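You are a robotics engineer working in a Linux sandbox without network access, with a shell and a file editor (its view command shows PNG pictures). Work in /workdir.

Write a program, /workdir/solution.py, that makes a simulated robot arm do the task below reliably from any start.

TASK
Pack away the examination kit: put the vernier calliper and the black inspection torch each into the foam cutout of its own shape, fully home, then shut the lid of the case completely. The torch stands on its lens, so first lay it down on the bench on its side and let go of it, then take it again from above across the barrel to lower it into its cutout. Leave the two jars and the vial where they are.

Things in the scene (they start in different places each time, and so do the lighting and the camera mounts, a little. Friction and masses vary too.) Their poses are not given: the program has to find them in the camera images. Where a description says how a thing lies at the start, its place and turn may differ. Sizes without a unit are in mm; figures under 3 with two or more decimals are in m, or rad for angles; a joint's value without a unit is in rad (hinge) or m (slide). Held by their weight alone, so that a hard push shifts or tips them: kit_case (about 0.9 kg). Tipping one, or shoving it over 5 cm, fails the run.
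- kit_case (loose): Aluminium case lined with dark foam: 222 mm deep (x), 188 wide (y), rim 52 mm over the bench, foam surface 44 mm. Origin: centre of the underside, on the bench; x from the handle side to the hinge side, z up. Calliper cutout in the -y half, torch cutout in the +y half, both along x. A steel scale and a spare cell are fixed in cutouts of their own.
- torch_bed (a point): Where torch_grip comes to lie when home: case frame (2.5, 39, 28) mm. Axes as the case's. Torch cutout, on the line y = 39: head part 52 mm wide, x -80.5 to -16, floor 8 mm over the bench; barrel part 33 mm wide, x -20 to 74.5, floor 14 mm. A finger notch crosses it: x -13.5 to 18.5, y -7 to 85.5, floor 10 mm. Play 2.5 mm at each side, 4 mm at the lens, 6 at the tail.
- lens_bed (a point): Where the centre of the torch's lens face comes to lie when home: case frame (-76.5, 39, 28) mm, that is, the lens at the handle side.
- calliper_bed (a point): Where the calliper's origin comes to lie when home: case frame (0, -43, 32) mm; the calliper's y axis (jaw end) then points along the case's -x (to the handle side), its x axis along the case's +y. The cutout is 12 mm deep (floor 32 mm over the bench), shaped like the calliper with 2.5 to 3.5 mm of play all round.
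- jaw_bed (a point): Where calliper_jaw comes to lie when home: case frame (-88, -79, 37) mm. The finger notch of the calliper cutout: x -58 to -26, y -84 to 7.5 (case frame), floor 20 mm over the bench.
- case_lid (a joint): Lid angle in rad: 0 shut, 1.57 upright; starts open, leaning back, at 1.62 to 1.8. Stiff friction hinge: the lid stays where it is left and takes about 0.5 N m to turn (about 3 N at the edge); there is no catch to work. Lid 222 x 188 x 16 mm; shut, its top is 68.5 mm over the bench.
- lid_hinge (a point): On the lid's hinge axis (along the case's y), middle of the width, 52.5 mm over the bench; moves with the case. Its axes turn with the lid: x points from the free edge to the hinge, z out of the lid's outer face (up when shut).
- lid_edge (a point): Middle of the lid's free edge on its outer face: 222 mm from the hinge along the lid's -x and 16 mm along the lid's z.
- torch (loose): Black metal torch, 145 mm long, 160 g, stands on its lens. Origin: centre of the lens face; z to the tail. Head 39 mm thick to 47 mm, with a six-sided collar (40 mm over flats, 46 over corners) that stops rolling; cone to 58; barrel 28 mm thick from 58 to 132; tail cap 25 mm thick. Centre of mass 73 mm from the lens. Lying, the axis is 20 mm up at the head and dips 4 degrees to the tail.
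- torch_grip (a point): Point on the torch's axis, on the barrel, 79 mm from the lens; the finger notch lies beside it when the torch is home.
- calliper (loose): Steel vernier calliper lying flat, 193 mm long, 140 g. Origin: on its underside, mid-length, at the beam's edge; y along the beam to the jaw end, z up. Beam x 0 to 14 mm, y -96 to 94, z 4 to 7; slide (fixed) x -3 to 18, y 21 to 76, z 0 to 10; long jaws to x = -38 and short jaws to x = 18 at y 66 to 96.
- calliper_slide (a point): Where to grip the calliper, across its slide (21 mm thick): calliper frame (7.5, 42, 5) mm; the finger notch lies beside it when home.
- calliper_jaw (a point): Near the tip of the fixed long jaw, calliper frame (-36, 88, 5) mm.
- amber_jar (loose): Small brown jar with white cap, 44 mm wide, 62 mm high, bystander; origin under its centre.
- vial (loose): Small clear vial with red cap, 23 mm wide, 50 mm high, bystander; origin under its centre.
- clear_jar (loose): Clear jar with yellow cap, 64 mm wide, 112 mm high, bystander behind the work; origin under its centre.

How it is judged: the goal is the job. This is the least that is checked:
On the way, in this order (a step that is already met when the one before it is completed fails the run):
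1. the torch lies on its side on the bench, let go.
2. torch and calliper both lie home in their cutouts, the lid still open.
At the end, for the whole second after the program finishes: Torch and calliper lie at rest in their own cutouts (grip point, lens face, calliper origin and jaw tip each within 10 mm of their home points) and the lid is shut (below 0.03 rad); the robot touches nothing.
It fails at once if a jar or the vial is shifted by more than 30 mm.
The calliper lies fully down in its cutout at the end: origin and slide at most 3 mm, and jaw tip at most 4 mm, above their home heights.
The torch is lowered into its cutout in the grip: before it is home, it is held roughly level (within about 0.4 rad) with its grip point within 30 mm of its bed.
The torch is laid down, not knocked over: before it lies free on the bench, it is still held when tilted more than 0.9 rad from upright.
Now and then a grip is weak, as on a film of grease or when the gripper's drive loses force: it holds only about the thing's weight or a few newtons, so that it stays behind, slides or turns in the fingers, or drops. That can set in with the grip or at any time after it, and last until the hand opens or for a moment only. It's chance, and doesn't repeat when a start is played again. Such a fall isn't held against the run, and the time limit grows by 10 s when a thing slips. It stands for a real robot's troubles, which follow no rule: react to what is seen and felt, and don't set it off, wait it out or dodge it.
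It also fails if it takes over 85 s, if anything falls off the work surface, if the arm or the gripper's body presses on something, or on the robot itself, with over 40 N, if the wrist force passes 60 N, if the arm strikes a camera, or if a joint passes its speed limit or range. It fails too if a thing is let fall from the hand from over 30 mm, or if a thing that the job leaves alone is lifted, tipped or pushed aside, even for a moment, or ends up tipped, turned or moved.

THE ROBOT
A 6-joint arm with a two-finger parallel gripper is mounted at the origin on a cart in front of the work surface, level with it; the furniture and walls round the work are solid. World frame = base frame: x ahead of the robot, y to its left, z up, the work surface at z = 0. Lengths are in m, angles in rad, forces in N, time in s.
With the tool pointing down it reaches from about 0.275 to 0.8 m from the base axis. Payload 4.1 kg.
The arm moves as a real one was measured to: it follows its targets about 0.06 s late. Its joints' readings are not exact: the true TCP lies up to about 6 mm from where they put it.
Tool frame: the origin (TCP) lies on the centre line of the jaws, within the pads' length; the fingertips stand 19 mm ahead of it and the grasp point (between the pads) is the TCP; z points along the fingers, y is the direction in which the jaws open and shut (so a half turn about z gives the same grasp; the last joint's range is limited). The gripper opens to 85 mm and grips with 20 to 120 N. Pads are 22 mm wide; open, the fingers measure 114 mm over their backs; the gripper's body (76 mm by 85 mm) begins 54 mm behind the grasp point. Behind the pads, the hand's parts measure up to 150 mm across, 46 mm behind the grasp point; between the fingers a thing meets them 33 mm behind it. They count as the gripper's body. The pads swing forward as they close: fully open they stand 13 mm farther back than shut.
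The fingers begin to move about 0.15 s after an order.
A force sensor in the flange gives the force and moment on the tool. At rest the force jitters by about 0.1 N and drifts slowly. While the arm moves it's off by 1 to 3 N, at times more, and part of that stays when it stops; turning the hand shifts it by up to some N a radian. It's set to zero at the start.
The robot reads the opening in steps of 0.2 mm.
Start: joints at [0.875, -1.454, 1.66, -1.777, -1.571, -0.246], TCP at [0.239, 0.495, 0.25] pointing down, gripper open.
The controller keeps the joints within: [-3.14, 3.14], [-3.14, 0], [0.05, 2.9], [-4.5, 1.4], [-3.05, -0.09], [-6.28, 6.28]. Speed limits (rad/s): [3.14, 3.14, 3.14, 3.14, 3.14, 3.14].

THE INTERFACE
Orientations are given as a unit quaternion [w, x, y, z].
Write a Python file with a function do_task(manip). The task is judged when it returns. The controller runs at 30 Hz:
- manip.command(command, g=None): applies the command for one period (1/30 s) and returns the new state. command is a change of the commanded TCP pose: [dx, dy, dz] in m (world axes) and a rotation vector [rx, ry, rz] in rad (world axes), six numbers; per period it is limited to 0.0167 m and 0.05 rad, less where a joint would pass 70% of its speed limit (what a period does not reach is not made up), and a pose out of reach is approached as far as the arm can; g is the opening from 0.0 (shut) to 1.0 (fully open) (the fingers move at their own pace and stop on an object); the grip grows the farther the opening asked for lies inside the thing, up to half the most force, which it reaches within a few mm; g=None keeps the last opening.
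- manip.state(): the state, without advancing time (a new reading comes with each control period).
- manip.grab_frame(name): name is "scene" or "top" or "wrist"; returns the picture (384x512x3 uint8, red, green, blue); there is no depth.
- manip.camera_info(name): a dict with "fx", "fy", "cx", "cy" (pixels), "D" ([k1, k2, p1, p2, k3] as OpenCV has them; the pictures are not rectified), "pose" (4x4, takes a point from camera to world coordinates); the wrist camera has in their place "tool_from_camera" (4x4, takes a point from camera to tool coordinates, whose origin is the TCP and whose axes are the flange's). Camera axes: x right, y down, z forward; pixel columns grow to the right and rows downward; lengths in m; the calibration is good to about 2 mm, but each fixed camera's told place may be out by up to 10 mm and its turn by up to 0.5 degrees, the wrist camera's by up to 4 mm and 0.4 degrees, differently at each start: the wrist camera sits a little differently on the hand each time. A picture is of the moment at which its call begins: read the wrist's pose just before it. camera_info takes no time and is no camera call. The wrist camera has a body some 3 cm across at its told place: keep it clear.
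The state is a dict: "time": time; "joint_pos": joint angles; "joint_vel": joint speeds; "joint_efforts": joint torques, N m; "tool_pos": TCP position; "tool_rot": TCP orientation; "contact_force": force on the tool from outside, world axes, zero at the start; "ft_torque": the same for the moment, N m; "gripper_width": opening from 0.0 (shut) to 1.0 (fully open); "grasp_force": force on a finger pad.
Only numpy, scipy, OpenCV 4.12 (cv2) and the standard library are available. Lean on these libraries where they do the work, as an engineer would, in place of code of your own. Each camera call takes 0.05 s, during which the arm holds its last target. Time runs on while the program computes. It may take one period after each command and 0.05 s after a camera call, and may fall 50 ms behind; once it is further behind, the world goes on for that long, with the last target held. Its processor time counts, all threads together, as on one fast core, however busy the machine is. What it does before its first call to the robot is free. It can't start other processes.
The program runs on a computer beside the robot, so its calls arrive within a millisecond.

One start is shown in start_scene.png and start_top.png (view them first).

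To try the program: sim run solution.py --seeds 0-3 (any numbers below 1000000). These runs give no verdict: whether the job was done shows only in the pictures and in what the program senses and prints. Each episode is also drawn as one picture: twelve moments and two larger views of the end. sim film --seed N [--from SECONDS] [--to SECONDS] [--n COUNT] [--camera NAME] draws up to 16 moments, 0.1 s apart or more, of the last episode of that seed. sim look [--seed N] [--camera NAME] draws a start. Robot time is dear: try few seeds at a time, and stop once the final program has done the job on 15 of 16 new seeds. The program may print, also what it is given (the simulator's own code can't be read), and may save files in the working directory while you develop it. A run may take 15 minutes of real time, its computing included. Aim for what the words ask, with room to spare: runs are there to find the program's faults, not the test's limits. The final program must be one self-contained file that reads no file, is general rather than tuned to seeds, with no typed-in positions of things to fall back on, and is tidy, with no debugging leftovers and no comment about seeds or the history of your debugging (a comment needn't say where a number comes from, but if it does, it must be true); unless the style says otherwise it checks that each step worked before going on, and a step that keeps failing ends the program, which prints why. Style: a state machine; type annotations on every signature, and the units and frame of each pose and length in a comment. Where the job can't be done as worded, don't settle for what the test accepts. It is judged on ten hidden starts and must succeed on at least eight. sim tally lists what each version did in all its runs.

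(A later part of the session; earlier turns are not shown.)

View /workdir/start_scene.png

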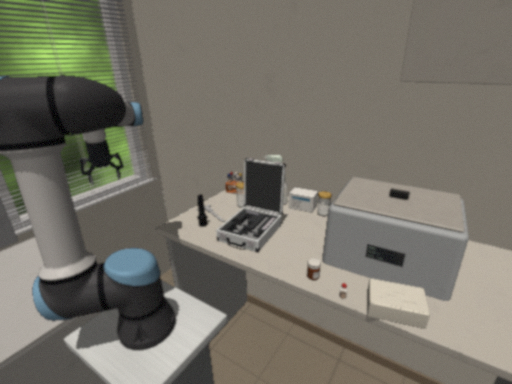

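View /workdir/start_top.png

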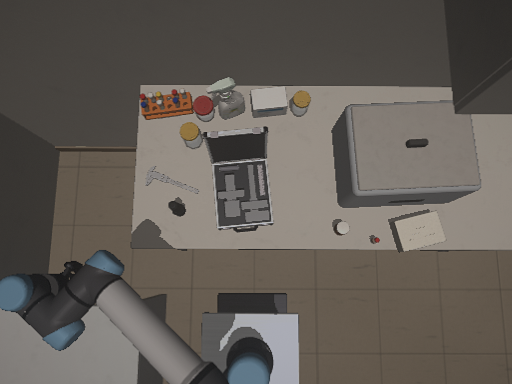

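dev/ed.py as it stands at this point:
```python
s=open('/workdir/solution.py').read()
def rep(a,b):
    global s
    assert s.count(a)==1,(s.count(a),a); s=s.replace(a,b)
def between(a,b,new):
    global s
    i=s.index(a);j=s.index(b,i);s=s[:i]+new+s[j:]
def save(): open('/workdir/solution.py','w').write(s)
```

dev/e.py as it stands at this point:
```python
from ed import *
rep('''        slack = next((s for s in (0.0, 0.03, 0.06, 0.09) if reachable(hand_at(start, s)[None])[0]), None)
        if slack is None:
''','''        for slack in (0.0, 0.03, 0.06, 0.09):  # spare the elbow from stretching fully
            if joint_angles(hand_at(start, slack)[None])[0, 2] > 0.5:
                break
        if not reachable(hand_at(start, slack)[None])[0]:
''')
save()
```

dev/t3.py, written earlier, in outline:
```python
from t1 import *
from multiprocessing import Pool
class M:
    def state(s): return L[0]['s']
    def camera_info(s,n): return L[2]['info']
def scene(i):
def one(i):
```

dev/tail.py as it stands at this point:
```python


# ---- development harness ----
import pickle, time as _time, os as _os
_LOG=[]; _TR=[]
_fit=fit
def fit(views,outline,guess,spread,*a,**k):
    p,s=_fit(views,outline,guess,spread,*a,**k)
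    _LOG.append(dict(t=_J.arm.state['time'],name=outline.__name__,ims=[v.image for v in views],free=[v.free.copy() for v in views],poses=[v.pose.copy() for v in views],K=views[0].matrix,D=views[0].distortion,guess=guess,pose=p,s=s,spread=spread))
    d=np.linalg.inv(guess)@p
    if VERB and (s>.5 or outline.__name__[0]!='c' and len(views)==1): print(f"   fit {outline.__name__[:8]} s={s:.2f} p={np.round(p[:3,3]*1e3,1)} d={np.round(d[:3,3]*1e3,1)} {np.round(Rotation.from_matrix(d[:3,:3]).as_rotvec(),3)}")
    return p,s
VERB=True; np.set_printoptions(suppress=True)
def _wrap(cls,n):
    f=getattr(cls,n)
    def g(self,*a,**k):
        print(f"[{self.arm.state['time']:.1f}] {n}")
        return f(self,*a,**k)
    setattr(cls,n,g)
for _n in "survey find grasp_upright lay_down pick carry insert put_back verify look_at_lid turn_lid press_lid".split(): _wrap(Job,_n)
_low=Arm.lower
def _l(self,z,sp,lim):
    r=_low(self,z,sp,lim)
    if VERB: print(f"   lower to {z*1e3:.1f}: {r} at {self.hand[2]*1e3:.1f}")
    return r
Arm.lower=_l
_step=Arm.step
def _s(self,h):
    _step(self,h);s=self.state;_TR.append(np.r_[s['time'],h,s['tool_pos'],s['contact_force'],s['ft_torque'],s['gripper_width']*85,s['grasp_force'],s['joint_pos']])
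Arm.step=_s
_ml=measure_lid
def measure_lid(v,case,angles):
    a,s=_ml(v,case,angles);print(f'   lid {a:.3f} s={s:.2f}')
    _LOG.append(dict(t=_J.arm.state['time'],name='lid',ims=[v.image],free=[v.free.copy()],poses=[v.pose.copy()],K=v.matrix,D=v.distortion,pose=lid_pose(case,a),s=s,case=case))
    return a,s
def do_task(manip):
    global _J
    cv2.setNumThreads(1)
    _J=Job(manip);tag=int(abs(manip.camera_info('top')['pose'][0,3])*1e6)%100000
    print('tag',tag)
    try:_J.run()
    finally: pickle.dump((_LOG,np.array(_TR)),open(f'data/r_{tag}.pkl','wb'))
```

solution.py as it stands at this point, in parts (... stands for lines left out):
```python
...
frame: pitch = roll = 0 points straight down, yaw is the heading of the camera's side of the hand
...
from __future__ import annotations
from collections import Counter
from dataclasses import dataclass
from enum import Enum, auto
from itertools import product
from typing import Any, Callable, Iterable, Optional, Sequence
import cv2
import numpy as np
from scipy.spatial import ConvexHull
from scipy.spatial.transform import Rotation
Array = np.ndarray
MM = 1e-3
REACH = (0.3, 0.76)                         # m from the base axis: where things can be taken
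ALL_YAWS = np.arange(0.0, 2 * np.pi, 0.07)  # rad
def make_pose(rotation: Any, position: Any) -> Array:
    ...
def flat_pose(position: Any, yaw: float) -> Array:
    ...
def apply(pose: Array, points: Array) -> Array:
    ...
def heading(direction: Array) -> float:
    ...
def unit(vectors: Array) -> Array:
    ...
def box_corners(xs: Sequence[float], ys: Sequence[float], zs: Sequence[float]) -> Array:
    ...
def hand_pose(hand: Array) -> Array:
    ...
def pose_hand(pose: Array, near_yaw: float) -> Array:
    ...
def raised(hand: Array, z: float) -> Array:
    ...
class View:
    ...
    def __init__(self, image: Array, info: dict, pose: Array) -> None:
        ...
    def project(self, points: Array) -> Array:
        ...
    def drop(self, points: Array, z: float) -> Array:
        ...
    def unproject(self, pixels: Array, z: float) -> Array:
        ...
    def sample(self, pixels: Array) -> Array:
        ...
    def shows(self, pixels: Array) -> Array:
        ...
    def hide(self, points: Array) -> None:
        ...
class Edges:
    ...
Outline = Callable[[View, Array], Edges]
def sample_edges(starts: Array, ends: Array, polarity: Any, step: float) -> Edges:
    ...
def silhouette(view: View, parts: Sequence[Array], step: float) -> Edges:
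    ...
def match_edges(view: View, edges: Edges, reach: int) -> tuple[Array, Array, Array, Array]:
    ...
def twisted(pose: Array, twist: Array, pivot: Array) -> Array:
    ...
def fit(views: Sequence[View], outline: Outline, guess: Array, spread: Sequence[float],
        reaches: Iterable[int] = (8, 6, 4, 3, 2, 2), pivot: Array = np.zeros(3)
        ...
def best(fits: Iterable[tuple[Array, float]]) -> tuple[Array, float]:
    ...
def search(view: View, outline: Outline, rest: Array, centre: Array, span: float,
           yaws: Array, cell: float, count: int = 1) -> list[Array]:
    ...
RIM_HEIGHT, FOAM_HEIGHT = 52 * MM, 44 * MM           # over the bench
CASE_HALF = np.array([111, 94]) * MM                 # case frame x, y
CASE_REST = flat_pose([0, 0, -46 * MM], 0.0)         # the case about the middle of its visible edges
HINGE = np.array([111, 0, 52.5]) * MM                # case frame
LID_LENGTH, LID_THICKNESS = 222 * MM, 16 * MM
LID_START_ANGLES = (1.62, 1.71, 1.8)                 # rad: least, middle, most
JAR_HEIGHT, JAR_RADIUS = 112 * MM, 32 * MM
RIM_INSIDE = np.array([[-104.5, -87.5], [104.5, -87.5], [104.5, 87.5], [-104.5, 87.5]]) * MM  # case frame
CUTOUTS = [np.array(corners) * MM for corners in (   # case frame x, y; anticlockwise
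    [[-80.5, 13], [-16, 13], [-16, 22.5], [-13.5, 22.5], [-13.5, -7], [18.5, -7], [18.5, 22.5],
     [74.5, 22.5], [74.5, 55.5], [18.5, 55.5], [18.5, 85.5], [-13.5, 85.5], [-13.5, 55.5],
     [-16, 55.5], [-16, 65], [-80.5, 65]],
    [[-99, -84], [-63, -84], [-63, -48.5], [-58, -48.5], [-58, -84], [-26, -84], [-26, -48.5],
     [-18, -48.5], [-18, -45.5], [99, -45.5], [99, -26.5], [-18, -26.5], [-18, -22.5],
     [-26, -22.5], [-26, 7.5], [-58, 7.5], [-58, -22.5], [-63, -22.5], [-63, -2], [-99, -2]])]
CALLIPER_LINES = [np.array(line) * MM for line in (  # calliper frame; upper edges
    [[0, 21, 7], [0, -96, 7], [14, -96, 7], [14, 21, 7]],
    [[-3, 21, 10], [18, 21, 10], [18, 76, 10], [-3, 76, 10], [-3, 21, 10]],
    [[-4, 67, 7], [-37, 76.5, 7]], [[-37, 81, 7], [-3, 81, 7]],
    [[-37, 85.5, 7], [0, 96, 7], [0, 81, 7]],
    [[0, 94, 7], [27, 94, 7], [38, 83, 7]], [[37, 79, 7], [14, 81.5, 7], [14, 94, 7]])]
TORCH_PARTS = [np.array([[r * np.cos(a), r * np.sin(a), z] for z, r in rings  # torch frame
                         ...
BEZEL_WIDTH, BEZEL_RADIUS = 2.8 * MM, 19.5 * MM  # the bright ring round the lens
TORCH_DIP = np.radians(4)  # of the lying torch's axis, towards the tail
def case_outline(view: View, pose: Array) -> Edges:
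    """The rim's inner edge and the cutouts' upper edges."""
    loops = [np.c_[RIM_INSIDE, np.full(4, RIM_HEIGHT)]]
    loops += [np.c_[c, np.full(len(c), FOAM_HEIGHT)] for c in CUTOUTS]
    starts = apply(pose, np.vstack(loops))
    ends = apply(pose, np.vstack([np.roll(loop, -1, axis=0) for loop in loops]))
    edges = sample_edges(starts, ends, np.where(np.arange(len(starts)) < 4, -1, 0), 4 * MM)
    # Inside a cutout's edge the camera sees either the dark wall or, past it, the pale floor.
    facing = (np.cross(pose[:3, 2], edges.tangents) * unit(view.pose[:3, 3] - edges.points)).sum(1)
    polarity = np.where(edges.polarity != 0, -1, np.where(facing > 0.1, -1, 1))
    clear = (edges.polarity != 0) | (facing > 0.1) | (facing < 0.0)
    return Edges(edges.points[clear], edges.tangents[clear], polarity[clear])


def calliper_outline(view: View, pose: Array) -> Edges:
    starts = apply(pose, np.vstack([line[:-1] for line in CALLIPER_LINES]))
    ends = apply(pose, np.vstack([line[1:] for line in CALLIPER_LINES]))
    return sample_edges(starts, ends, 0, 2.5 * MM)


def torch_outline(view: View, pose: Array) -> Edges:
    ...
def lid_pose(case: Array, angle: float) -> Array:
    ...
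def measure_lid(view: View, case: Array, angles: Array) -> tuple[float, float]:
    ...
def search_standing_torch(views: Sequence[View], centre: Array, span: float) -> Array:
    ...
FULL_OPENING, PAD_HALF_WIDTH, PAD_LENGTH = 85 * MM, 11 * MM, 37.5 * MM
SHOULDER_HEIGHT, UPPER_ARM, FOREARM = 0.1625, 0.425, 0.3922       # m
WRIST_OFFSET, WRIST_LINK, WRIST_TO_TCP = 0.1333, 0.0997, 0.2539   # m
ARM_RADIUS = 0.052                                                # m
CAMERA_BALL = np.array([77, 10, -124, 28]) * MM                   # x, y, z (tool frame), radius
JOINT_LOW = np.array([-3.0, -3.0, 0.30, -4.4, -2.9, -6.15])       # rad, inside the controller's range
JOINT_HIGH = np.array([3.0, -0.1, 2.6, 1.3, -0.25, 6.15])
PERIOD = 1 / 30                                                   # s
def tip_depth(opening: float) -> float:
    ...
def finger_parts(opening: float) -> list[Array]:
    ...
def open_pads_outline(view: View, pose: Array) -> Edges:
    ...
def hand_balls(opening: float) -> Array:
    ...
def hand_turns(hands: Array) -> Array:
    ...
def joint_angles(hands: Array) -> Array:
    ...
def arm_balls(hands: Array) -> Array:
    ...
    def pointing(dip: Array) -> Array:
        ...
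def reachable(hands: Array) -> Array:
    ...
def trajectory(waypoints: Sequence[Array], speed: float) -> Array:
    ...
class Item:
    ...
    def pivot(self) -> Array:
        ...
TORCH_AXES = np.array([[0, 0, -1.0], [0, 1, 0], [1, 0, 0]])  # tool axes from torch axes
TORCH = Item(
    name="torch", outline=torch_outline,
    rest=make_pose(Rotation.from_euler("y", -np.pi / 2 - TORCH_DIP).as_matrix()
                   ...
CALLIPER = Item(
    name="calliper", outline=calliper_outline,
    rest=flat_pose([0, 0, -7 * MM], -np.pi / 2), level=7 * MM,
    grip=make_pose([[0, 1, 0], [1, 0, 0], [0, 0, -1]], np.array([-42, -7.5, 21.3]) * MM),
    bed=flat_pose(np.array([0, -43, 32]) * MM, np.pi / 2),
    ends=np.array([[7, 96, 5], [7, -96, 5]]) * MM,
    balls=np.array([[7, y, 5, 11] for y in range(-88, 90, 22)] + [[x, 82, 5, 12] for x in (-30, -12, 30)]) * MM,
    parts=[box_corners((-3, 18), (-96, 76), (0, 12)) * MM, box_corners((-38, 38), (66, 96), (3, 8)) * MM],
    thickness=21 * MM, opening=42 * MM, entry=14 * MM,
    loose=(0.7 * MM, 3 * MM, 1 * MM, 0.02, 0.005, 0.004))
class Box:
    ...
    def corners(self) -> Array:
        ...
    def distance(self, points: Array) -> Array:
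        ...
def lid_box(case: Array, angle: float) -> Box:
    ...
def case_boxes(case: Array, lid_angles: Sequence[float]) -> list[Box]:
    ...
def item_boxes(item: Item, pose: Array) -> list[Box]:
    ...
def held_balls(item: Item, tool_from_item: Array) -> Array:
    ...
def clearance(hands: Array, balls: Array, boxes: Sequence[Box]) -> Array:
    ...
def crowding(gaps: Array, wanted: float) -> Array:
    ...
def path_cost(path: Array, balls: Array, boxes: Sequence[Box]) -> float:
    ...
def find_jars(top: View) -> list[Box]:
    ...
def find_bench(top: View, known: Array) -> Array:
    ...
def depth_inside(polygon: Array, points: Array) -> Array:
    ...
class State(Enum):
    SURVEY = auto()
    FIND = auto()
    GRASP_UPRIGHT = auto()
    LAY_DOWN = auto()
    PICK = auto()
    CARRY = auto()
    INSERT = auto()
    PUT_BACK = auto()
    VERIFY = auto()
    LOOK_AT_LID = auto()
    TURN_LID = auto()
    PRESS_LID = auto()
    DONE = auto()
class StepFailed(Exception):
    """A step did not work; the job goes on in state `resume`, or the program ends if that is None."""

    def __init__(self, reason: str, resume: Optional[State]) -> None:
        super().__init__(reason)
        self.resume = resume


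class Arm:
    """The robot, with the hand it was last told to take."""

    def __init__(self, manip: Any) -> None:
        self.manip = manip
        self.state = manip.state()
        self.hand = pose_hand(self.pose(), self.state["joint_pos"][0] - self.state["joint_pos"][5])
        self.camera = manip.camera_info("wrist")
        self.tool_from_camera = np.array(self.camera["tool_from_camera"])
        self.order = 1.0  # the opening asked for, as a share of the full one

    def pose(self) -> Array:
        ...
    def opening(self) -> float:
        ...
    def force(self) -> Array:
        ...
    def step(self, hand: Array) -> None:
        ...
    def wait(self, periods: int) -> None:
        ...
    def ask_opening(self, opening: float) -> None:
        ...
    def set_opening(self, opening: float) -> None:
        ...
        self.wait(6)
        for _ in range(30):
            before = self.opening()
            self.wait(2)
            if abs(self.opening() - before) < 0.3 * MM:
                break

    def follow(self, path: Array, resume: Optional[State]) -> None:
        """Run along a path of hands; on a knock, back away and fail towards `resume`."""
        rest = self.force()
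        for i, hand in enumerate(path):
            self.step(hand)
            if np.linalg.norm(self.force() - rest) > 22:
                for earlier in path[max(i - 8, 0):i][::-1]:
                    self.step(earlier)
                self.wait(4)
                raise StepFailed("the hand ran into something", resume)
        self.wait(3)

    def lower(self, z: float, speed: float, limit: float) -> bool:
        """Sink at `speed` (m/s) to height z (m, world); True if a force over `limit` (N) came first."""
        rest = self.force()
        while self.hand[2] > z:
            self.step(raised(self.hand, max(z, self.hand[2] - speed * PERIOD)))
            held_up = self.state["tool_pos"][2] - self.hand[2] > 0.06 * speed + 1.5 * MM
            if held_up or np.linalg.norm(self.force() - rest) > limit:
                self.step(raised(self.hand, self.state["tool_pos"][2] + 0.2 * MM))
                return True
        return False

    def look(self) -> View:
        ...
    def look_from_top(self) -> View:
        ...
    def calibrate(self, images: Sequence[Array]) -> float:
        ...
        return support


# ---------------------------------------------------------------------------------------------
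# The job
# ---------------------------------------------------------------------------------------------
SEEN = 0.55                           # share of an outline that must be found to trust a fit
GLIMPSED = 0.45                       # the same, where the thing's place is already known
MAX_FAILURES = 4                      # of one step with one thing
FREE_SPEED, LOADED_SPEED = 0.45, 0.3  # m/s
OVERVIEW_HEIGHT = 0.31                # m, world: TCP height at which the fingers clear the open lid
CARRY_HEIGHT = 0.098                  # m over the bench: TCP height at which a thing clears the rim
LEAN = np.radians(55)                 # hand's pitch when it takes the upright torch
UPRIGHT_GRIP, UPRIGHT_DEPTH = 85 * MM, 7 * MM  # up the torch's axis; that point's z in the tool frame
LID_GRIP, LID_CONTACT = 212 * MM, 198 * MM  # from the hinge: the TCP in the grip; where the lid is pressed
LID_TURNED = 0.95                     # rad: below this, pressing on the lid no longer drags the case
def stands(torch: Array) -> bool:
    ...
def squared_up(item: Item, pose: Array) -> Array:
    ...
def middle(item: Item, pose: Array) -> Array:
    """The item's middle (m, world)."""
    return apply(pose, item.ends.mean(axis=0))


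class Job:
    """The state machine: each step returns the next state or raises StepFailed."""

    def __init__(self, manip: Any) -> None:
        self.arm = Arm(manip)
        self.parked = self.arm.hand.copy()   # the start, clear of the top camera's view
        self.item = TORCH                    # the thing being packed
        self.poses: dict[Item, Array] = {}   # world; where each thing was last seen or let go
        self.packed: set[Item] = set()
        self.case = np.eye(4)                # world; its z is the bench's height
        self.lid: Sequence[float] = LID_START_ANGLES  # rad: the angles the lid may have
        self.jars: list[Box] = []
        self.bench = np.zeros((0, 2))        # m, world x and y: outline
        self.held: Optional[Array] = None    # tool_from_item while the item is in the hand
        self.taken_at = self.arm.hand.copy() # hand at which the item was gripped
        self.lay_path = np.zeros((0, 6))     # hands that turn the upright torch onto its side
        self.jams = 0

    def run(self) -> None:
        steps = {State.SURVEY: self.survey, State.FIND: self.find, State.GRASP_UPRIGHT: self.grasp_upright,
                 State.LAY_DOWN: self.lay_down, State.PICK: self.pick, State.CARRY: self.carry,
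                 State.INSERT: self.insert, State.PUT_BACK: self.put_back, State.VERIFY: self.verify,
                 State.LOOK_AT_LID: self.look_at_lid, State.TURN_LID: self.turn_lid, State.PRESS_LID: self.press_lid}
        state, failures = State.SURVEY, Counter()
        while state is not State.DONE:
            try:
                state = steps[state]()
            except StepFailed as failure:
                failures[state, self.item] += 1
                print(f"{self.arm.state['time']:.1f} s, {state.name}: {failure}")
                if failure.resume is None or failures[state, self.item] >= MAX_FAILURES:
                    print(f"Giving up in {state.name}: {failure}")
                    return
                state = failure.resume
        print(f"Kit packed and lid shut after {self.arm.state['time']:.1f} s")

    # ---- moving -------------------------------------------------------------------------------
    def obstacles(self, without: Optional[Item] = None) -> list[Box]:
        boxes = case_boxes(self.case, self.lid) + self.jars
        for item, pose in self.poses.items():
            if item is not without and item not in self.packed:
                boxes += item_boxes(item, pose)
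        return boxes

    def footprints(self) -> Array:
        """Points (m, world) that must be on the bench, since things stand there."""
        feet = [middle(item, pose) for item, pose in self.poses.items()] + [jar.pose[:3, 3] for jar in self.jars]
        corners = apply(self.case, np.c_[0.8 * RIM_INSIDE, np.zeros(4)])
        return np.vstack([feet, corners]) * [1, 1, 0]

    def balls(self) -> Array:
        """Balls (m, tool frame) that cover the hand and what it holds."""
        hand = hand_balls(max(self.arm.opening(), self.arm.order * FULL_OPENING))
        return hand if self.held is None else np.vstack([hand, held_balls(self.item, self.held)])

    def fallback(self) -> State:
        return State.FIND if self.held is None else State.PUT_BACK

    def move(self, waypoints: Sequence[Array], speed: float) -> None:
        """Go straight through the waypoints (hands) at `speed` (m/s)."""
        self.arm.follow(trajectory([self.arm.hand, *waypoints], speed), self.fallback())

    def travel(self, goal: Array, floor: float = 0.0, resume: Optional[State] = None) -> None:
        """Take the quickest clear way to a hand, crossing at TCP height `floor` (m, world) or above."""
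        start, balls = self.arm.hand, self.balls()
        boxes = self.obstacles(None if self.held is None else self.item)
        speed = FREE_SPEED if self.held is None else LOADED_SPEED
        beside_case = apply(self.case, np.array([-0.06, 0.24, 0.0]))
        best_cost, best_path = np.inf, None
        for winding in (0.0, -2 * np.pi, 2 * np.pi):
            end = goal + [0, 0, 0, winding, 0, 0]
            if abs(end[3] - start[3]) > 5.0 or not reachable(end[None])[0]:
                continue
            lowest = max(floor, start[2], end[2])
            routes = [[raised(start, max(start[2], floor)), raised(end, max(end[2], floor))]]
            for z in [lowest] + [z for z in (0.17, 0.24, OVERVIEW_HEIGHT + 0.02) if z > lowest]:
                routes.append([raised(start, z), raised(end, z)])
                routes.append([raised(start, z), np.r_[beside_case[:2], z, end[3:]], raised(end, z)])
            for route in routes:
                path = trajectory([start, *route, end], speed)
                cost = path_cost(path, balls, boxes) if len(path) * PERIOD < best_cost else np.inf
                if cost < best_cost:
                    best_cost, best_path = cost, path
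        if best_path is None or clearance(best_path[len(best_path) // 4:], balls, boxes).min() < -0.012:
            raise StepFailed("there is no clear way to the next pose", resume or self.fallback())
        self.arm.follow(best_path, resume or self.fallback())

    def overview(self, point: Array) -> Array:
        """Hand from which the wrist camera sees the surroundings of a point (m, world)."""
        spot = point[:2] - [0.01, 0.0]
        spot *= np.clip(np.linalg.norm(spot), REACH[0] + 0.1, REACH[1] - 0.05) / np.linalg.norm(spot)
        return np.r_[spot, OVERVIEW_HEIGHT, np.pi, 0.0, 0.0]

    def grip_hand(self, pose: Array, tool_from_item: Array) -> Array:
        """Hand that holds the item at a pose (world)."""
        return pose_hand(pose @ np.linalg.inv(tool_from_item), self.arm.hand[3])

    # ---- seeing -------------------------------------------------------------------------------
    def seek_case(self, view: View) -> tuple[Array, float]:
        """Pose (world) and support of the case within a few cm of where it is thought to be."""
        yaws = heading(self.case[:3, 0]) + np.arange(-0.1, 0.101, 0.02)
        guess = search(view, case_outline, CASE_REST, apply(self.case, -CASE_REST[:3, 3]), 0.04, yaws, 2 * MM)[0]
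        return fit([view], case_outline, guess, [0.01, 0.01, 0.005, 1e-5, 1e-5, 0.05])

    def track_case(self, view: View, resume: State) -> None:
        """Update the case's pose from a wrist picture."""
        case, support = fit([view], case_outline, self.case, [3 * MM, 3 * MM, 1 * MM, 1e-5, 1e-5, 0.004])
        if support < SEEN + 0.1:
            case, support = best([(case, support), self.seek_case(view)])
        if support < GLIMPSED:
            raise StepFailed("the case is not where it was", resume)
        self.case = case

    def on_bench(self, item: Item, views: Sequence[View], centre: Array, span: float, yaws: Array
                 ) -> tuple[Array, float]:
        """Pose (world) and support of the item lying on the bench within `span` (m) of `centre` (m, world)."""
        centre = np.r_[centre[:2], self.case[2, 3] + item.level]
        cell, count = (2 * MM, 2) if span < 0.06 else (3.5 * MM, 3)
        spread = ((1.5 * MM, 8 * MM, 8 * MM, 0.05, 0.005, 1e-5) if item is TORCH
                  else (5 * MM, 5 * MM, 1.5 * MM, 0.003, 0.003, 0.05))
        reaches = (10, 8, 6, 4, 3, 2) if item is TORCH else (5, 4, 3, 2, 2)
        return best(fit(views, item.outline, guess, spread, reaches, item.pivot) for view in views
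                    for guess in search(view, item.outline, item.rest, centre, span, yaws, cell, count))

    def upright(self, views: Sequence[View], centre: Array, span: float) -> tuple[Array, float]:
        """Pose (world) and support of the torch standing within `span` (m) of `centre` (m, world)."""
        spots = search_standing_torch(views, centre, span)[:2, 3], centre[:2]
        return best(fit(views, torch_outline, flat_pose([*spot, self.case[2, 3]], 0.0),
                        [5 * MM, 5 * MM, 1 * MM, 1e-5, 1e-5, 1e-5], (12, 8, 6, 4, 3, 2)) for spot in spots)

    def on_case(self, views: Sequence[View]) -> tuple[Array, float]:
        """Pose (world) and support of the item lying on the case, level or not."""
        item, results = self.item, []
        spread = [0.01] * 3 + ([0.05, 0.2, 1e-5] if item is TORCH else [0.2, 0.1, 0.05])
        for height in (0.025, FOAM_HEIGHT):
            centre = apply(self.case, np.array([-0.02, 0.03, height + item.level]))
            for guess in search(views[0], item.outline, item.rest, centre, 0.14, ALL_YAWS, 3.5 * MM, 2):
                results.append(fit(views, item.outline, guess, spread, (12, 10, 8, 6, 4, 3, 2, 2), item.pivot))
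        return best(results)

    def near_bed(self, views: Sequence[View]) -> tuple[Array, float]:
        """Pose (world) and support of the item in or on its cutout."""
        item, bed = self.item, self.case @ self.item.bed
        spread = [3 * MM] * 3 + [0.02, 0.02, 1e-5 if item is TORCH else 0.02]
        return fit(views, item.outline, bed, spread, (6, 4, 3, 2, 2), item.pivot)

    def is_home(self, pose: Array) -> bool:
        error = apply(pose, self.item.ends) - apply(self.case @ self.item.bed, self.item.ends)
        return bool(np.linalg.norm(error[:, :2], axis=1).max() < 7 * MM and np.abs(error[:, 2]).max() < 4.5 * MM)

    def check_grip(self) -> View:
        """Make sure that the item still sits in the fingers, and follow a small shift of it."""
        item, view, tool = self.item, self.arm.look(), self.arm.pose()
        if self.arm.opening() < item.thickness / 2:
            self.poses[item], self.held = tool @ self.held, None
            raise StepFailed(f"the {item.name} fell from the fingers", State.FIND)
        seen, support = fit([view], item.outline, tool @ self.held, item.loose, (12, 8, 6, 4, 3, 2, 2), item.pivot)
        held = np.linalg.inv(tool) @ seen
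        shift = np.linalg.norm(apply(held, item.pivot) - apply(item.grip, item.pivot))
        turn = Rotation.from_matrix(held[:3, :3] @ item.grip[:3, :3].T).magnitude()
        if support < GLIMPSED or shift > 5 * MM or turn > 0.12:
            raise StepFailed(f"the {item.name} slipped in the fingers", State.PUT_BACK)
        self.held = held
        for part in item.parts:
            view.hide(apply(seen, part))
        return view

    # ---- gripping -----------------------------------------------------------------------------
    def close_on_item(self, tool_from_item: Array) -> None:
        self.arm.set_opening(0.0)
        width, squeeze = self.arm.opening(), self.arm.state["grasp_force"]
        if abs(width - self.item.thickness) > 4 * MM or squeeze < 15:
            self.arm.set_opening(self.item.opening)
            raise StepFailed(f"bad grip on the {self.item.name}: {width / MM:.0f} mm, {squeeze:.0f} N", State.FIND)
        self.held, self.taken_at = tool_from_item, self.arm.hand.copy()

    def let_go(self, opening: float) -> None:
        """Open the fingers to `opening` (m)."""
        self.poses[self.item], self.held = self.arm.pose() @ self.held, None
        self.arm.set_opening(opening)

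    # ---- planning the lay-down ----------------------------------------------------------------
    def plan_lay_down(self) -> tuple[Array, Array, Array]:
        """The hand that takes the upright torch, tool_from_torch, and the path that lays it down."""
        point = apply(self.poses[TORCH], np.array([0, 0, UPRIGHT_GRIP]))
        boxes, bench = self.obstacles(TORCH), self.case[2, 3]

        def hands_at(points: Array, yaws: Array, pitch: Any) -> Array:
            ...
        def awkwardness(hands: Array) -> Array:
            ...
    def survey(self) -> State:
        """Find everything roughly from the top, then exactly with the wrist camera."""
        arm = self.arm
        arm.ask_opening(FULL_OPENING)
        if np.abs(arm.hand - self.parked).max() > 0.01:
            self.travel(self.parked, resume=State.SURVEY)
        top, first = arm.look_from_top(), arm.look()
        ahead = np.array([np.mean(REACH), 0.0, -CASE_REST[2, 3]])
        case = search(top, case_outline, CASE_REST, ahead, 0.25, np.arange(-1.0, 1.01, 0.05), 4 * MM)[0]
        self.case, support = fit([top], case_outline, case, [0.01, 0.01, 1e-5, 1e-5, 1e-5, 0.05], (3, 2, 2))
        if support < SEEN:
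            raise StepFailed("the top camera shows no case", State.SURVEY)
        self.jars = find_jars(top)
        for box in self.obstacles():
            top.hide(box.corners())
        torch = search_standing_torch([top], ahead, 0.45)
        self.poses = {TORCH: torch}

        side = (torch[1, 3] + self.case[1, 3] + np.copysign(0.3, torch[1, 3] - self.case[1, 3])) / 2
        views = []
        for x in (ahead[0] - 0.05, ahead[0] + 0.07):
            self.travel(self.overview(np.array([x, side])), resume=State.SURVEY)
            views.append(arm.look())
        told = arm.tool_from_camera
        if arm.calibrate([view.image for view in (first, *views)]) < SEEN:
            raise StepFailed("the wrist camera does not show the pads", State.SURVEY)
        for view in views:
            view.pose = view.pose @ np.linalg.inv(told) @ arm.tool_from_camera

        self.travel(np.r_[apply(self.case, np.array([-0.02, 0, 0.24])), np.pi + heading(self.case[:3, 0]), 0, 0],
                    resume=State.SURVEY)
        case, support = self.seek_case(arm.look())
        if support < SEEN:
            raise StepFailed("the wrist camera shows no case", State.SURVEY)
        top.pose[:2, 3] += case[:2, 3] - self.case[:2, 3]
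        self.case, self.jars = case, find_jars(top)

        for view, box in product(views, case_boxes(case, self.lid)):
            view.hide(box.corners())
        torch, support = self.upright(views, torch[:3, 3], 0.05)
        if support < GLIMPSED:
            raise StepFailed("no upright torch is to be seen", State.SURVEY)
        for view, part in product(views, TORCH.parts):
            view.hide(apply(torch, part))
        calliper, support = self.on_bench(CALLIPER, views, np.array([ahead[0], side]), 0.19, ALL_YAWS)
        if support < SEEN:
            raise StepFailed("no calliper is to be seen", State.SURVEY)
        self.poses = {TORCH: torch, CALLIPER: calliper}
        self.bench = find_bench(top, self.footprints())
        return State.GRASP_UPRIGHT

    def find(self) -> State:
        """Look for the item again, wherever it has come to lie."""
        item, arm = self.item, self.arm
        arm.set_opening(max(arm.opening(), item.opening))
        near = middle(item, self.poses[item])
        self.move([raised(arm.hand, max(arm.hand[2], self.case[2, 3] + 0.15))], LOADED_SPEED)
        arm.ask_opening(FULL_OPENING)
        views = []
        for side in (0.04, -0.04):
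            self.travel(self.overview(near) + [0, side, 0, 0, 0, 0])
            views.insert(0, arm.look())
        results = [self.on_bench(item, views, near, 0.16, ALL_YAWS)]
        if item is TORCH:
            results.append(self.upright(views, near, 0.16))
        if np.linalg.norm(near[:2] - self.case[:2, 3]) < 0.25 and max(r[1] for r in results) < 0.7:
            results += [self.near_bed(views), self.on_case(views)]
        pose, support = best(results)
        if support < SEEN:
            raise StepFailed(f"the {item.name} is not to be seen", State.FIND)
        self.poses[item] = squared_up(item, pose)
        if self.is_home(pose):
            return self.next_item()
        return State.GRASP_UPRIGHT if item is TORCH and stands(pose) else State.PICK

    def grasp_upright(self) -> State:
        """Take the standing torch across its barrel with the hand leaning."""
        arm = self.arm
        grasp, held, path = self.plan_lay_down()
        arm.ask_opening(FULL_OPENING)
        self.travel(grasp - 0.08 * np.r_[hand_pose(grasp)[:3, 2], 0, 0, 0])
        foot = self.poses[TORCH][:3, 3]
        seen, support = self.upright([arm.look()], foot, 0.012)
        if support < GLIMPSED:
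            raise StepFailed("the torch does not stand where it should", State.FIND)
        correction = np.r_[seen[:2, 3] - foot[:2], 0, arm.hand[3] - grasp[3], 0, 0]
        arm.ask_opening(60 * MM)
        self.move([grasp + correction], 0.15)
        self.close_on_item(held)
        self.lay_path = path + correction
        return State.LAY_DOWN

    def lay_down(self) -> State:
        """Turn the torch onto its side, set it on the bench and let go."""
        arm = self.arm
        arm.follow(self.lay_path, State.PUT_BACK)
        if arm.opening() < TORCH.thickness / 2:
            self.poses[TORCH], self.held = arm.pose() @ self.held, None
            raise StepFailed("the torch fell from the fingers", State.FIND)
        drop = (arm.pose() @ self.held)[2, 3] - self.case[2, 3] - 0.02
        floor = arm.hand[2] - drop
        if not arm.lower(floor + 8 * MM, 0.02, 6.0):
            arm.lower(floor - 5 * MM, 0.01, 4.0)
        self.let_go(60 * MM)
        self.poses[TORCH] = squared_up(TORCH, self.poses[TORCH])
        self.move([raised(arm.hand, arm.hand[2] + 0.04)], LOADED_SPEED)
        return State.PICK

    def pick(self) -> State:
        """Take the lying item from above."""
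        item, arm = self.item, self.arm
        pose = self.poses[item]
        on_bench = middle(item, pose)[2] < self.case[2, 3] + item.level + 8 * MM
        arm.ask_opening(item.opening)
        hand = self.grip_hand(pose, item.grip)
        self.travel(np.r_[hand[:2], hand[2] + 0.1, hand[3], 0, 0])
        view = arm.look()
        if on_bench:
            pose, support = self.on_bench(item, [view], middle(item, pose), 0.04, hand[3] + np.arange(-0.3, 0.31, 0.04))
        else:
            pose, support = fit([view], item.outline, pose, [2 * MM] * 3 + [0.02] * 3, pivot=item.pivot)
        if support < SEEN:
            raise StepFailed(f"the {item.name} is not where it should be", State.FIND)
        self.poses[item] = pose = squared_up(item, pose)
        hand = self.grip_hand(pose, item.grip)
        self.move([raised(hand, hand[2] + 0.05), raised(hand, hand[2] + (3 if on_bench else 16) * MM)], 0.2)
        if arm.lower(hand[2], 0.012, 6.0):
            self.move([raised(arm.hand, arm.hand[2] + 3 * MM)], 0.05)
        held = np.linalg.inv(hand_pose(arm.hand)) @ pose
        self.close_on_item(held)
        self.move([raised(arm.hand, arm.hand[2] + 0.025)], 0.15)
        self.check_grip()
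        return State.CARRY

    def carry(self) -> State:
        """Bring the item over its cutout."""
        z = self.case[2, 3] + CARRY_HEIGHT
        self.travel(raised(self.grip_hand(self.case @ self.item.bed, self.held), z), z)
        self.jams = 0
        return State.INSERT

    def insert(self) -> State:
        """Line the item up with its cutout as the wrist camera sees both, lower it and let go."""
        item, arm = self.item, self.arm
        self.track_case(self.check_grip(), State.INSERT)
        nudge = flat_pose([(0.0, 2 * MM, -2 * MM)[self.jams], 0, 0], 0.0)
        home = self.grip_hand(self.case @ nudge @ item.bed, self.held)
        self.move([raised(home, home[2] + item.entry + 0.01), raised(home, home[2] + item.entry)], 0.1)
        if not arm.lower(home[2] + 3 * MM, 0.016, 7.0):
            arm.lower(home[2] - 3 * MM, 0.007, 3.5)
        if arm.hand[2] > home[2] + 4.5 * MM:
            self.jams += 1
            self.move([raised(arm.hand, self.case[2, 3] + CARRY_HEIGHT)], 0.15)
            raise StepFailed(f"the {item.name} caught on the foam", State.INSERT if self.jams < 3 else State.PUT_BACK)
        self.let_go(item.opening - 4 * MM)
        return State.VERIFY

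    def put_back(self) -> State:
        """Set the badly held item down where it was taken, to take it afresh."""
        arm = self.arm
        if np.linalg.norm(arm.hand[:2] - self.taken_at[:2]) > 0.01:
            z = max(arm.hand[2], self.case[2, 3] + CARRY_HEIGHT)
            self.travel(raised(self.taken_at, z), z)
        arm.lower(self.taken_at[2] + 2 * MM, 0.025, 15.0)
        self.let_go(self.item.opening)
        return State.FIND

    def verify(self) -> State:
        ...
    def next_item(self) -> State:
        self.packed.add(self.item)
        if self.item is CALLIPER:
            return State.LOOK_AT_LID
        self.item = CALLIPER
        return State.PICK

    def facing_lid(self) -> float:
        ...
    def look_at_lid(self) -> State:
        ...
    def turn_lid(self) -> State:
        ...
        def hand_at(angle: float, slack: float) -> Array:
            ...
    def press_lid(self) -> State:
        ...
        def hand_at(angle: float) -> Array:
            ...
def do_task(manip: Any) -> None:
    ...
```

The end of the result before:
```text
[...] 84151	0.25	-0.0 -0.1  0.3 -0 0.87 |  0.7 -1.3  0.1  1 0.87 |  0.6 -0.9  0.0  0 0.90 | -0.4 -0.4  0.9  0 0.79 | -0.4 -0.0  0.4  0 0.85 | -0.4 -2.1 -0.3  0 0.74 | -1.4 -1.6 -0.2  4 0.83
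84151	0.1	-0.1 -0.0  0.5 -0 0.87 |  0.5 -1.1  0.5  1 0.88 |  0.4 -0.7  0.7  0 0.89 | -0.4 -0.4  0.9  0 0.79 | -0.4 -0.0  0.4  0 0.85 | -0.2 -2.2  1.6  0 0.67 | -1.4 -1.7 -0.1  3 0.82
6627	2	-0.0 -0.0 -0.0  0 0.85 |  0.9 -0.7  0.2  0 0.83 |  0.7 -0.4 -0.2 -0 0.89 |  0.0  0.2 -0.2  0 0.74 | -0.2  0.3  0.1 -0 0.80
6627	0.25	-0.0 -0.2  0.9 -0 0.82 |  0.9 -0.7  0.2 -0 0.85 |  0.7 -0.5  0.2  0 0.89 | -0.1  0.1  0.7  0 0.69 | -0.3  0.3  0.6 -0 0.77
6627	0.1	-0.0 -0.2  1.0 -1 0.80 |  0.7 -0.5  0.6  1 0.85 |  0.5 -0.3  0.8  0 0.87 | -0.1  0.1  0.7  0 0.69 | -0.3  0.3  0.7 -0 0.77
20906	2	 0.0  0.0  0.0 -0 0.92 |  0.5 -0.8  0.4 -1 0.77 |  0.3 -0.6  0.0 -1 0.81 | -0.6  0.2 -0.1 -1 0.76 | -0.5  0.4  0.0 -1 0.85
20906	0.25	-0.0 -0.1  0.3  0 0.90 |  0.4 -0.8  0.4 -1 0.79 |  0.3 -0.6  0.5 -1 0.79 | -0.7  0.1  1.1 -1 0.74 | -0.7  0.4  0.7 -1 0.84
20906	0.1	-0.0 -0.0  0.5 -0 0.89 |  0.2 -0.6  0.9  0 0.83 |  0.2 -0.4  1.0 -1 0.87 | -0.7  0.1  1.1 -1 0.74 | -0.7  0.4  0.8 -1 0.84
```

```bash
cd /workdir; cat > dev/e.py <<'E'
from ed import *
between("    # Inside a cutout's edge","def calliper_outline",'''    # Inside a cutout's edge the camera sees either the dark wall or, past it, the pale floor.
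    # The rim's inner wall may be bright or dark, so the rim counts only where that wall is hidden.
    facing = (np.cross(pose[:3, 2], edges.tangents) * unit(view.pose[:3, 3] - edges.points)).sum(1)
    rim, walled = edges.polarity != 0, facing > 0.1
    clear = np.where(rim, ~walled, walled | (facing < 0.0))
    return Edges(edges.points[clear], edges.tangents[clear], np.where(rim | walled, -1, 1)[clear])


''')
# --- arm: drop watch
rep('''class Arm:''','''class Dropped(Exception):
    """The fingers have closed on nothing while they should hold a thing."""


class Arm:''')
rep('''as a share of the full one
''','''as a share of the full one
        self.least_opening = 0.0  # m: while a thing is held, a narrower opening means it is gone
''')
between("    def follow(","    def lower(",'''    def follow(self, path: Array, resume: Optional[State]) -> None:
        """Run along a path of hands; on a knock, back away and fail towards `resume`."""
        rest = self.force()
        for i, hand in enumerate([*path, *[path[-1]] * 3]):
            stride = hand - self.hand
            self.step(hand)
            if self.opening() < self.least_opening:
                self.ask_opening(self.least_opening)
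                for share in (0.8, 0.6, 0.4, 0.2):
                    self.step(self.hand + share * stride)
                raise Dropped
            if np.linalg.norm(self.force() - rest) > 22:
                for earlier in path[max(i - 8, 0):i][::-1]:
                    self.step(earlier)
                self.wait(4)
                raise StepFailed("the hand ran into something", resume)

''')
rep('''            held_up = self''','''            if self.opening() < self.least_opening:
                raise Dropped
            held_up = self''')
between("        state, failures = State.SURVEY","    # ---- moving",'''        state, failures = State.SURVEY, Counter()
        while state is not State.DONE:
            try:
                state = steps[state]()
                continue
            except Dropped:
                self.lose_hold()
                reason, resume = f"the {self.item.name} fell from the fingers", State.FIND
            except StepFailed as failure:
                reason, resume = str(failure), failure.resume
            failures[state, self.item] += 1
            print(f"{self.arm.state['time']:.1f} s, {state.name}: {reason}")
            if resume is None or failures[state, self.item] >= MAX_FAILURES:
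                print(f"Giving up in {state.name}: {reason}")
                return
            state = resume
        print(f"Kit packed and lid shut after {self.arm.state['time']:.1f} s")

''')
between("        if self.arm.opening() < item.thickness / 2:","        self.held = held\n",'''        seen, support = fit([view], item.outline, tool @ self.held, item.loose, (12, 8, 6, 4, 3, 2, 2), item.pivot)
        held = np.linalg.inv(tool) @ seen
        along, _, deeper = apply(held, item.pivot)  # where the wanted grip point is, tool frame
        turn = Rotation.from_matrix(held[:3, :3] @ item.grip[:3, :3].T).magnitude()
        if support < GLIMPSED or abs(along) > 4.5 * MM or not -4 * MM < deeper < 9 * MM or turn > 0.12:
            raise StepFailed(f"the {item.name} slipped in the fingers", State.PUT_BACK)
''')
between("        self.held, self.taken_at =","    # ---- planning",'''        self.held, self.taken_at = tool_from_item, self.arm.hand.copy()
        self.arm.least_opening = self.item.thickness - 6 * MM

    def lose_hold(self) -> None:
        """Note that the item has left the hand about here."""
        self.poses[self.item], self.held = self.arm.pose() @ self.held, None
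        self.arm.least_opening = 0.0

    def let_go(self, opening: float) -> None:
        """Open the fingers to `opening` (m)."""
        self.lose_hold()
        self.arm.set_opening(opening)

''')
between("        if arm.opening() < TORCH.thickness / 2:","        self.poses[TORCH] = squared_up",'''        floor = arm.hand[2] - ((arm.pose() @ self.held)[2, 3] - self.case[2, 3] - 0.02)
        if not arm.lower(floor + 8 * MM, 0.02, 16.0):  # firm enough to flatten a torch that has turned
            arm.lower(floor - 5 * MM, 0.01, 4.0)
        self.let_go(52 * MM)
''')
between("        if support < SEEN:\n            raise StepFailed(f\"the {item.name} is not where","        self.move([raised(arm.hand, arm.hand[2] + 0.025)]",'''        as_before = np.linalg.norm(apply(pose, item.ends) - apply(self.poses[item], item.ends), axis=1).max() < 8 * MM
        if support < (GLIMPSED if as_before else SEEN):
            raise StepFailed(f"the {item.name} is not where it should be", State.FIND)
        self.poses[item] = pose = squared_up(item, pose)
        hand = self.grip_hand(pose, item.grip)
        tight = not on_bench or clearance(hand[None], hand_balls(item.opening)[FINGERTIPS], self.obstacles(item))[0] < 4 * MM
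        if tight:
            arm.ask_opening(item.thickness + 10 * MM)
        self.move([raised(hand, hand[2] + 0.05), raised(hand, hand[2] + (18 if tight else 3) * MM)], 0.2)
        if arm.lower(hand[2], 0.012, 6.0):
            self.move([raised(arm.hand, arm.hand[2] + 2 * MM)], 0.05)
        self.close_on_item(np.linalg.inv(hand_pose(arm.hand)) @ pose)
''')
rep("hand_balls(item.opening)[FINGERTIPS]","hand_balls(item.opening)")
rep("        arm.lower(self.taken_at[2] + 2 * MM, 0.025, 15.0)\n","        if not arm.lower(self.taken_at[2] + 12 * MM, 0.035, 16.0):  # firm enough to flatten a thing that has turned\n            arm.lower(self.taken_at[2] + 1 * MM, 0.012, 12.0)\n")
between("    def on_case(","    def near_bed",'''    def on_case(self, views: Sequence[View], centre: Array) -> tuple[Array, float]:
        """Pose (world) and support of the item lying on the case or propped on it, near `centre` (m, world)."""
        item, results = self.item, []
        spread = [0.01] * 3 + ([0.05, 0.15, 1e-5] if item is TORCH else [0.15, 0.1, 0.05])
        for height, slope in ((FOAM_HEIGHT, 0.0), (0.035, 0.2), (0.035, -0.2), (0.03, 0.42), (0.03, -0.42)):
            rest = make_pose(Rotation.from_euler("y", slope).as_matrix(), np.zeros(3)) @ item.rest
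            centre = np.r_[centre[:2], self.case[2, 3] + height + item.level]
            for guess in search(views[0], item.outline, rest, centre, 0.09, ALL_YAWS, 3.5 * MM, 2):
                results.append(fit(views, item.outline, guess, spread, (12, 10, 8, 6, 4, 3, 2, 2), item.pivot))
        return best(results)

''')
between("        results = [self.on_bench(item, views","    def grasp_upright",'''        results = []
        if case_boxes(self.case, ())[0].distance(near * [1, 1, 0]) < 0.1:
            results.append(self.near_bed(views))
            if results[0][1] < CLEARLY_SEEN:
                results.append(self.on_case(views, near))
        for view, box in product(views, case_boxes(self.case, self.lid)):
            view.hide(box.corners())
        results.append(self.on_bench(item, views, near, 0.16, ALL_YAWS))
        if item is TORCH:
            results.append(self.upright(views, near, 0.16))
        pose, support = best(results)
        if support < GLIMPSED:
            raise StepFailed(f"the {item.name} is not to be seen", State.FIND)
        self.poses[item] = squared_up(item, pose)
        if self.is_home(pose) and self.lowered:
            return self.next_item()
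        return State.GRASP_UPRIGHT if item is TORCH and stands(pose) else State.PICK

''')
rep("GLIMPSED = 0.45 ","CLEARLY_SEEN = 0.68                   # above this share, no other explanation is sought\nGLIMPSED = 0.45 ")
rep("support < SEEN + 0.1","support < CLEARLY_SEEN")
rep("        self.jams = 0\n\n    def run","        self.jams = 0                        # tries at the cutout with the present grip\n        self.lowered = False                 # the item has gone down into its cutout in the grip\n\n    def run")
rep("        self.let_go(item.opening - 4 * MM)\n","        self.lowered = True\n        self.let_go(item.opening - 4 * MM)\n")
rep("        self.item = CALLIPER\n","        self.item, self.lowered = CALLIPER, False\n")
rep("def seek_case(self, view: View)","def seek_case(self, view: View, height_spread: float)")
rep("within a few cm of where it is thought to be.\"\"\"","within a few cm of where it is thought to be.\n\n        `height_spread` (m) is the uncertainty of its height.\n        \"\"\"")
rep("[0.01, 0.01, 0.005, 1e-5, 1e-5, 0.05]","[0.01, 0.01, height_spread, 1e-5, 1e-5, 0.05]")
rep("self.seek_case(view)","self.seek_case(view, 1 * MM)")
rep("self.seek_case(arm.look())","self.seek_case(arm.look(), 5 * MM)")
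save()
s=open('dev/tail.py').read()
s=s.replace("def do_task(manip):\n","""INJ=[]  # (state name, item name, delay s, duration s, opening mm)
class _M:
    def __init__(s,m): s.m=m; s.t0=None; s.until=-1
    def __getattr__(s,n): return getattr(s.m,n)
    def command(s,c,g=None):
        t=s.m.state()['time']
        if INJ and s.t0 is None and _CUR[0]==INJ[0][0] and _J.item.name==INJ[0][1]: s.t0=t
        if s.t0 is not None and t>=s.t0+INJ[0][2]:
            _,_,_,d,w=INJ.pop(0); s.until=t+d; s.w=w; s.t0=None; print(f'   INJECT at {t:.1f}',np.round(_J.arm.hand,3))
        if t<s.until and g<s.w/85: g=s.w/85
        return s.m.command(c,g)
_CUR=['']
def do_task(manip):
    manip=_M(manip)
""").replace("""        print(f"[{self""","""        _CUR[0]=n
        print(f"[{self""")
open('dev/tail.py','w').write(s)
E
python3 dev/e.py; cat > dev/inj.sh <<'E'
cd /workdir; cat solution.py dev/tail.py | sed "s/^INJ=\[\]/INJ=[$2]/" > dev/dbg$1.py; sim run dev/dbg$1.py --seeds $1 | cut -c1-150
E
OMP_NUM_THREADS=1 python3 dev/t3.py | sort -n | grep FAIL
cat > dev/a10.py <<'E'
from t3 import *
def f(i):
    J,top=scene(i);top.free[:]=1;return i,round(fit([top],case_outline,J.case,[.01,.01,1e-5,1e-5,1e-5,.05],(2,))[1],2),J.case[:2,3].round(2).tolist(),round(heading(J.case[:3,0]),2),J.poses[TORCH][:2,3].round(2).tolist()
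with Pool(4) as p: print(p.map(f,range(60)))
E
OMP_NUM_THREADS=1 python3 dev/a10.py
sh dev/inj.sh 5 "('carry','torch',0.9,0.4,34),('carry','calliper',1.3,0.4,27)"
```

```text
[(0, 0.85, [0.5, -0.06], 0.25, [0.58, 0.33]), (1, 0.81, [0.57, -0.03], 0.33, [0.46, 0.35]), (2, 0.87, [0.54, 0.0], -0.09, [0.49, 0.31]), (3, 0.87, [0.57, -0.01], -0.07, [0.51, 0.35]), (4, 0.93, [0.51, 0.01], -0.08, [0.6, 0.29]), (5, 0.92, [0.52, -0.09], -0.08, [0.48, 0.32]), (6, 0.87, [0.55, 0.03], 0.2, [0.43, 0.23]), (7, 0.88, [0.53, -0.05], -0.29, [0.49, 0.18]), (8, 0.93, [0.5, -0.09], -0.14, [0.51, 0.23]), (9, 0.82, [0.5, -0.14], 0.03, [0.47, 0.21]), (10, 0.82, [0.53, -0.13], -0.01, [0.54, 0.26]), (11, 0.9, [0.51, -0.09], -0.43, [0.55, 0.2]), (12, 0.87, [0.56, -0.1], -0.02, [0.52, 0.15]), (13, 0.87, [0.55, -0.12], -0.16, [0.66, 0.22]), (14, 0.69, [0.57, -0.02], 0.63, [0.54, 0.31]), (15, 0.81, [0.51, 0.08], 0.26, [0.53, 0.29]), (16, 0.87, [0.57, -0.01], -0.38, [0.51, 0.25]), (17, 0.88, [0.59, -0.03], 0.05, [0.55, 0.24]), (18, 0.91, [0.54, -0.06], -0.03, [0.52, 0.18]), (19, 0.82, [0.54, 0.07], -0.24, [0.45, 0.29]), (20, 0.74, [0.56, 0.02], 0.34, [0.41, 0.19]), (21, 0.82, [0.53, -0.04], -0.47, [0.55, 0.38]), (22, 0.83, [0.5, -0.13], 0.08, [0.48, 0.21]), (23, 0.86, [0.56, -0.01], 0.08, [0.56, 0.28]), (24, 0.88, [0.56, -0.1], -0.23, [0.65, 0.28]), (25, 0.65, [0.54, -0.09], 0.18, [0.62, 0.25]), (26, 0.88, [0.53, 0.04], 0.35, [0.46, 0.32]), (27, 0.85, [0.53, 0.05], 0.32, [0.45, 0.34]), (28, 0.85, [0.55, -0.02], 0.06, [0.49, 0.32]), (29, 0.88, [0.5, 0.07], -0.1, [0.59, 0.37]), (30, 0.81, [0.51, -0.14], -0.04, [0.61, 0.31]), (31, 0.89, [0.53, -0.04], 0.33, [0.49, 0.29]), (32, 0.89, [0.55, -0.02], 0.35, [0.64, 0.25]), (33, 0.91, [0.5, -0.02], 0.11, [0.52, 0.26]), (34, 0.87, [0.56, -0.06], 0.06, [0.49, 0.25]), (35, 0.71, [0.52, -0.13], 0.27, [0.45, 0.16]), (36, 0.81, [0.49, -0.1], 0.15, [0.49, 0.16]), (37, 0.81, [0.53, -0.15], 0.15, [0.57, 0.22]), (38, 0.9, [0.5, 0.05], 0.18, [0.47, 0.32]), (39, 0.84,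 [0.58, -0.03], -0.36, [0.47, 0.34]), (40, 0.84, [0.55, -0.04], -0.57, [0.47, 0.17]), (41, 0.91, [0.5, 0.05], 0.46, [0.49, 0.36]), (42, 0.9, [0.51, -0.02], 0.25, [0.55, 0.19]), (43, 0.85, [0.54, -0.12], 0.01, [0.46, 0.14]), (44, 0.85, [0.52, -0.02], 0.13, [0.63, 0.21]), (45, 0.86, [0.52, -0.12], -0.1, [0.49, 0.34]), (46, 0.84, [0.55, -0.1], 0.03, [0.6, 0.37]), (47, 0.76, [0.53, -0.15], 0.03, [0.4, 0.32]), (48, 0.8, [0.49, -0.14], -0.01, [0.5, 0.31]), (49, 0.83, [0.52, -0.02], 0.02, [0.61, 0.22]), (50, 0.8, [0.55, -0.08], 0.05, [0.48, 0.13]), (51, 0.84, [0.56, 0.01], 0.36, [0.58, 0.37]), (52, 0.75, [0.53, -0.03], -0.35, [0.58, 0.32]), (53, 0.9, [0.53, -0.04], 0.14, [0.68, 0.2]), (54, 0.85, [0.57, 0.03], -0.11, [0.64, 0.25]), (55, 0.9, [0.52, 0.1], 0.51, [0.57, -0.37]), (56, 0.88, [0.54, -0.09], -0.17, [0.4, 0.23]), (57, 0.9, [0.54, -0.04], 0.12, [0.51, 0.32]), (58, 0.85, [0.52, -0.07], 0.0, [0.52, 0.29]), (59, 0.9, [0.54, -0.03], 0.15, [0.47, 0.22])]
seed 5: stopped at 23.31 s: the force at the wrist passed 60 N (23.31 s, 3.02 s of it while the program computed)
  peaks (forces smoothed over 0.04 s; joint_speed as a share of its limit): {'wrist_N': 79.52, 'joint_speed': 0.57}
  printed:
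    tag 99278
    [0.0] survey
       fit case_out s=0.94 p=[521.8 -95.2  -0. ] d=[-0.3  0.8 -0. ] [-0.    -0.    -0.002]
       fit open_pad s=0.96 p=[2.7 1.2 2.2] d=[2.7 1.2 2.2] [-0.     0.     0.004]
       fit case_out s=0.85 p=[523.3 -91.    0.9] d=[-0.4  0.1  0.9] [ 0.    -0.     0.003]
       fit torch_ou s=0.65 p=[481.8 318.2   0.8] d=[ 0.5 -0.4 -0.1] [ 0. -0.  0.]
       fit torch_ou s=0.64 p=[482.  318.3   0.8] d=[-6.   6.3 -0.1] [ 0. -0.  0.]
       fit calliper s=0.82 p=[447.2 177.4   0.6] d=[-0.5  1.2 -0.3] [-0.     0.     0.002]
       fit calliper s=0.82 p=[447.2 177.4   0.6] d=[-0.5  1.2 -0.3] [-0.     0.     0.002]
    [4.2] grasp_upright
       fit torch_ou s=0.75 p=[484.3 318.4   0.5] d=[-7.5  0.2 -0.4] [-0.  0.  0.]
       fit torch_ou s=0.74 p=[483.4 318.9   0.9] d=[1.6 0.6 0. ] [-0.  0. -0.]
    [8.2] lay_down
       lower to 35.0: False at 35.0
       lower to 22.0: True at 29.8
    [12.3] pick
       fit torch_ou s=0.86 p=[457.5 329.   22.6] d=[ 0.3  1.  -1. ] [ 0.007 -0.    -0.   ]
       fit torch_ou s=0.50 p=[444.1 333.6  22.6] d=[0.  1.1 3.8] [ 0.007 -0.     0.   ]
       lower to 24.6: False at 24.6
       fit torch_ou s=0.79 p=[457.6 328.7  47.6] d=[-0.1 -0.2  0.2] [-0.  0. -0.]
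    [15.4] carry
       INJECT at 16.4 [ 0.531  0.128  0.099  2.937 -0.035 -0.   ]
    17.2 s, CARRY: the torch fell from the fingers
    [17.2] find
       fit torch_ou s=0.83 p=[466.8  29.7  30.7] d=[35.6  5.6  9.6] [-0.052  0.042  0.   ]
       fit torch_ou s=0.83 p=[467.2  30.3  27.8] d=[17.8  4.2 15.6] [-0.049  0.225 -0.   ]
       fit torch_ou s=0.83 p=[467.   29.7  30.3] d=[38.9  2.3 16.2] [-0.053 -0.155 -0.   ]
       fit torch_ou s=0.84 p=[467.6  30.8  25.3] d=[-1.9  3.   1.3] [-0.046  0.43   0.   ]
       fit torch_ou s=0.83 p=[466.9  29.6  30.9] d=[40.   0.1 33. ] [-0.055 -0.369 -0.   ]
       fit torch_ou s=0.94 p=[468.   31.2  23. ] d=[-0.1 -4.5 -1. ] [-0.041  0.    -0.   ]
       fit torch_ou s=0.56 p=[608.7   6.7  22.7] d=[ 0.3  0.1 -1.9] [-0.011 -0.    -0.   ]
       fit torch_ou s=0.94 p=[468.   31.2  23. ] d=[-0.1 -4.5 -1. ] [-0.041  0.    -0.   ]
       fit torch_ou s=0.53 p=[608.9   7.5  22.6] d=[ 0.4  4.5 -1.7] [ 0.044 -0.    -0.   ]
       fit torch_ou s=0.53 p=[675.1  10.9  22.6] d=[0.  4.5 4. ] [ 0.053 -0.     0.   ]
    [19.7] pick
       fit torch_ou s=0.88 p=[469.7  30.1  22.6] d=[ 0.3  2.3 -0.6] [ 0.02 -0.    0.  ]
       fit torch_ou s=0.36 p=[447.5  32.1  23. ] d=[-0.1 -2.6 -0.7] [-0.019 -0.    -0.   ]
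seed 5 drawn, picture: /workdir/pics/film_20_5.png
1 run
```

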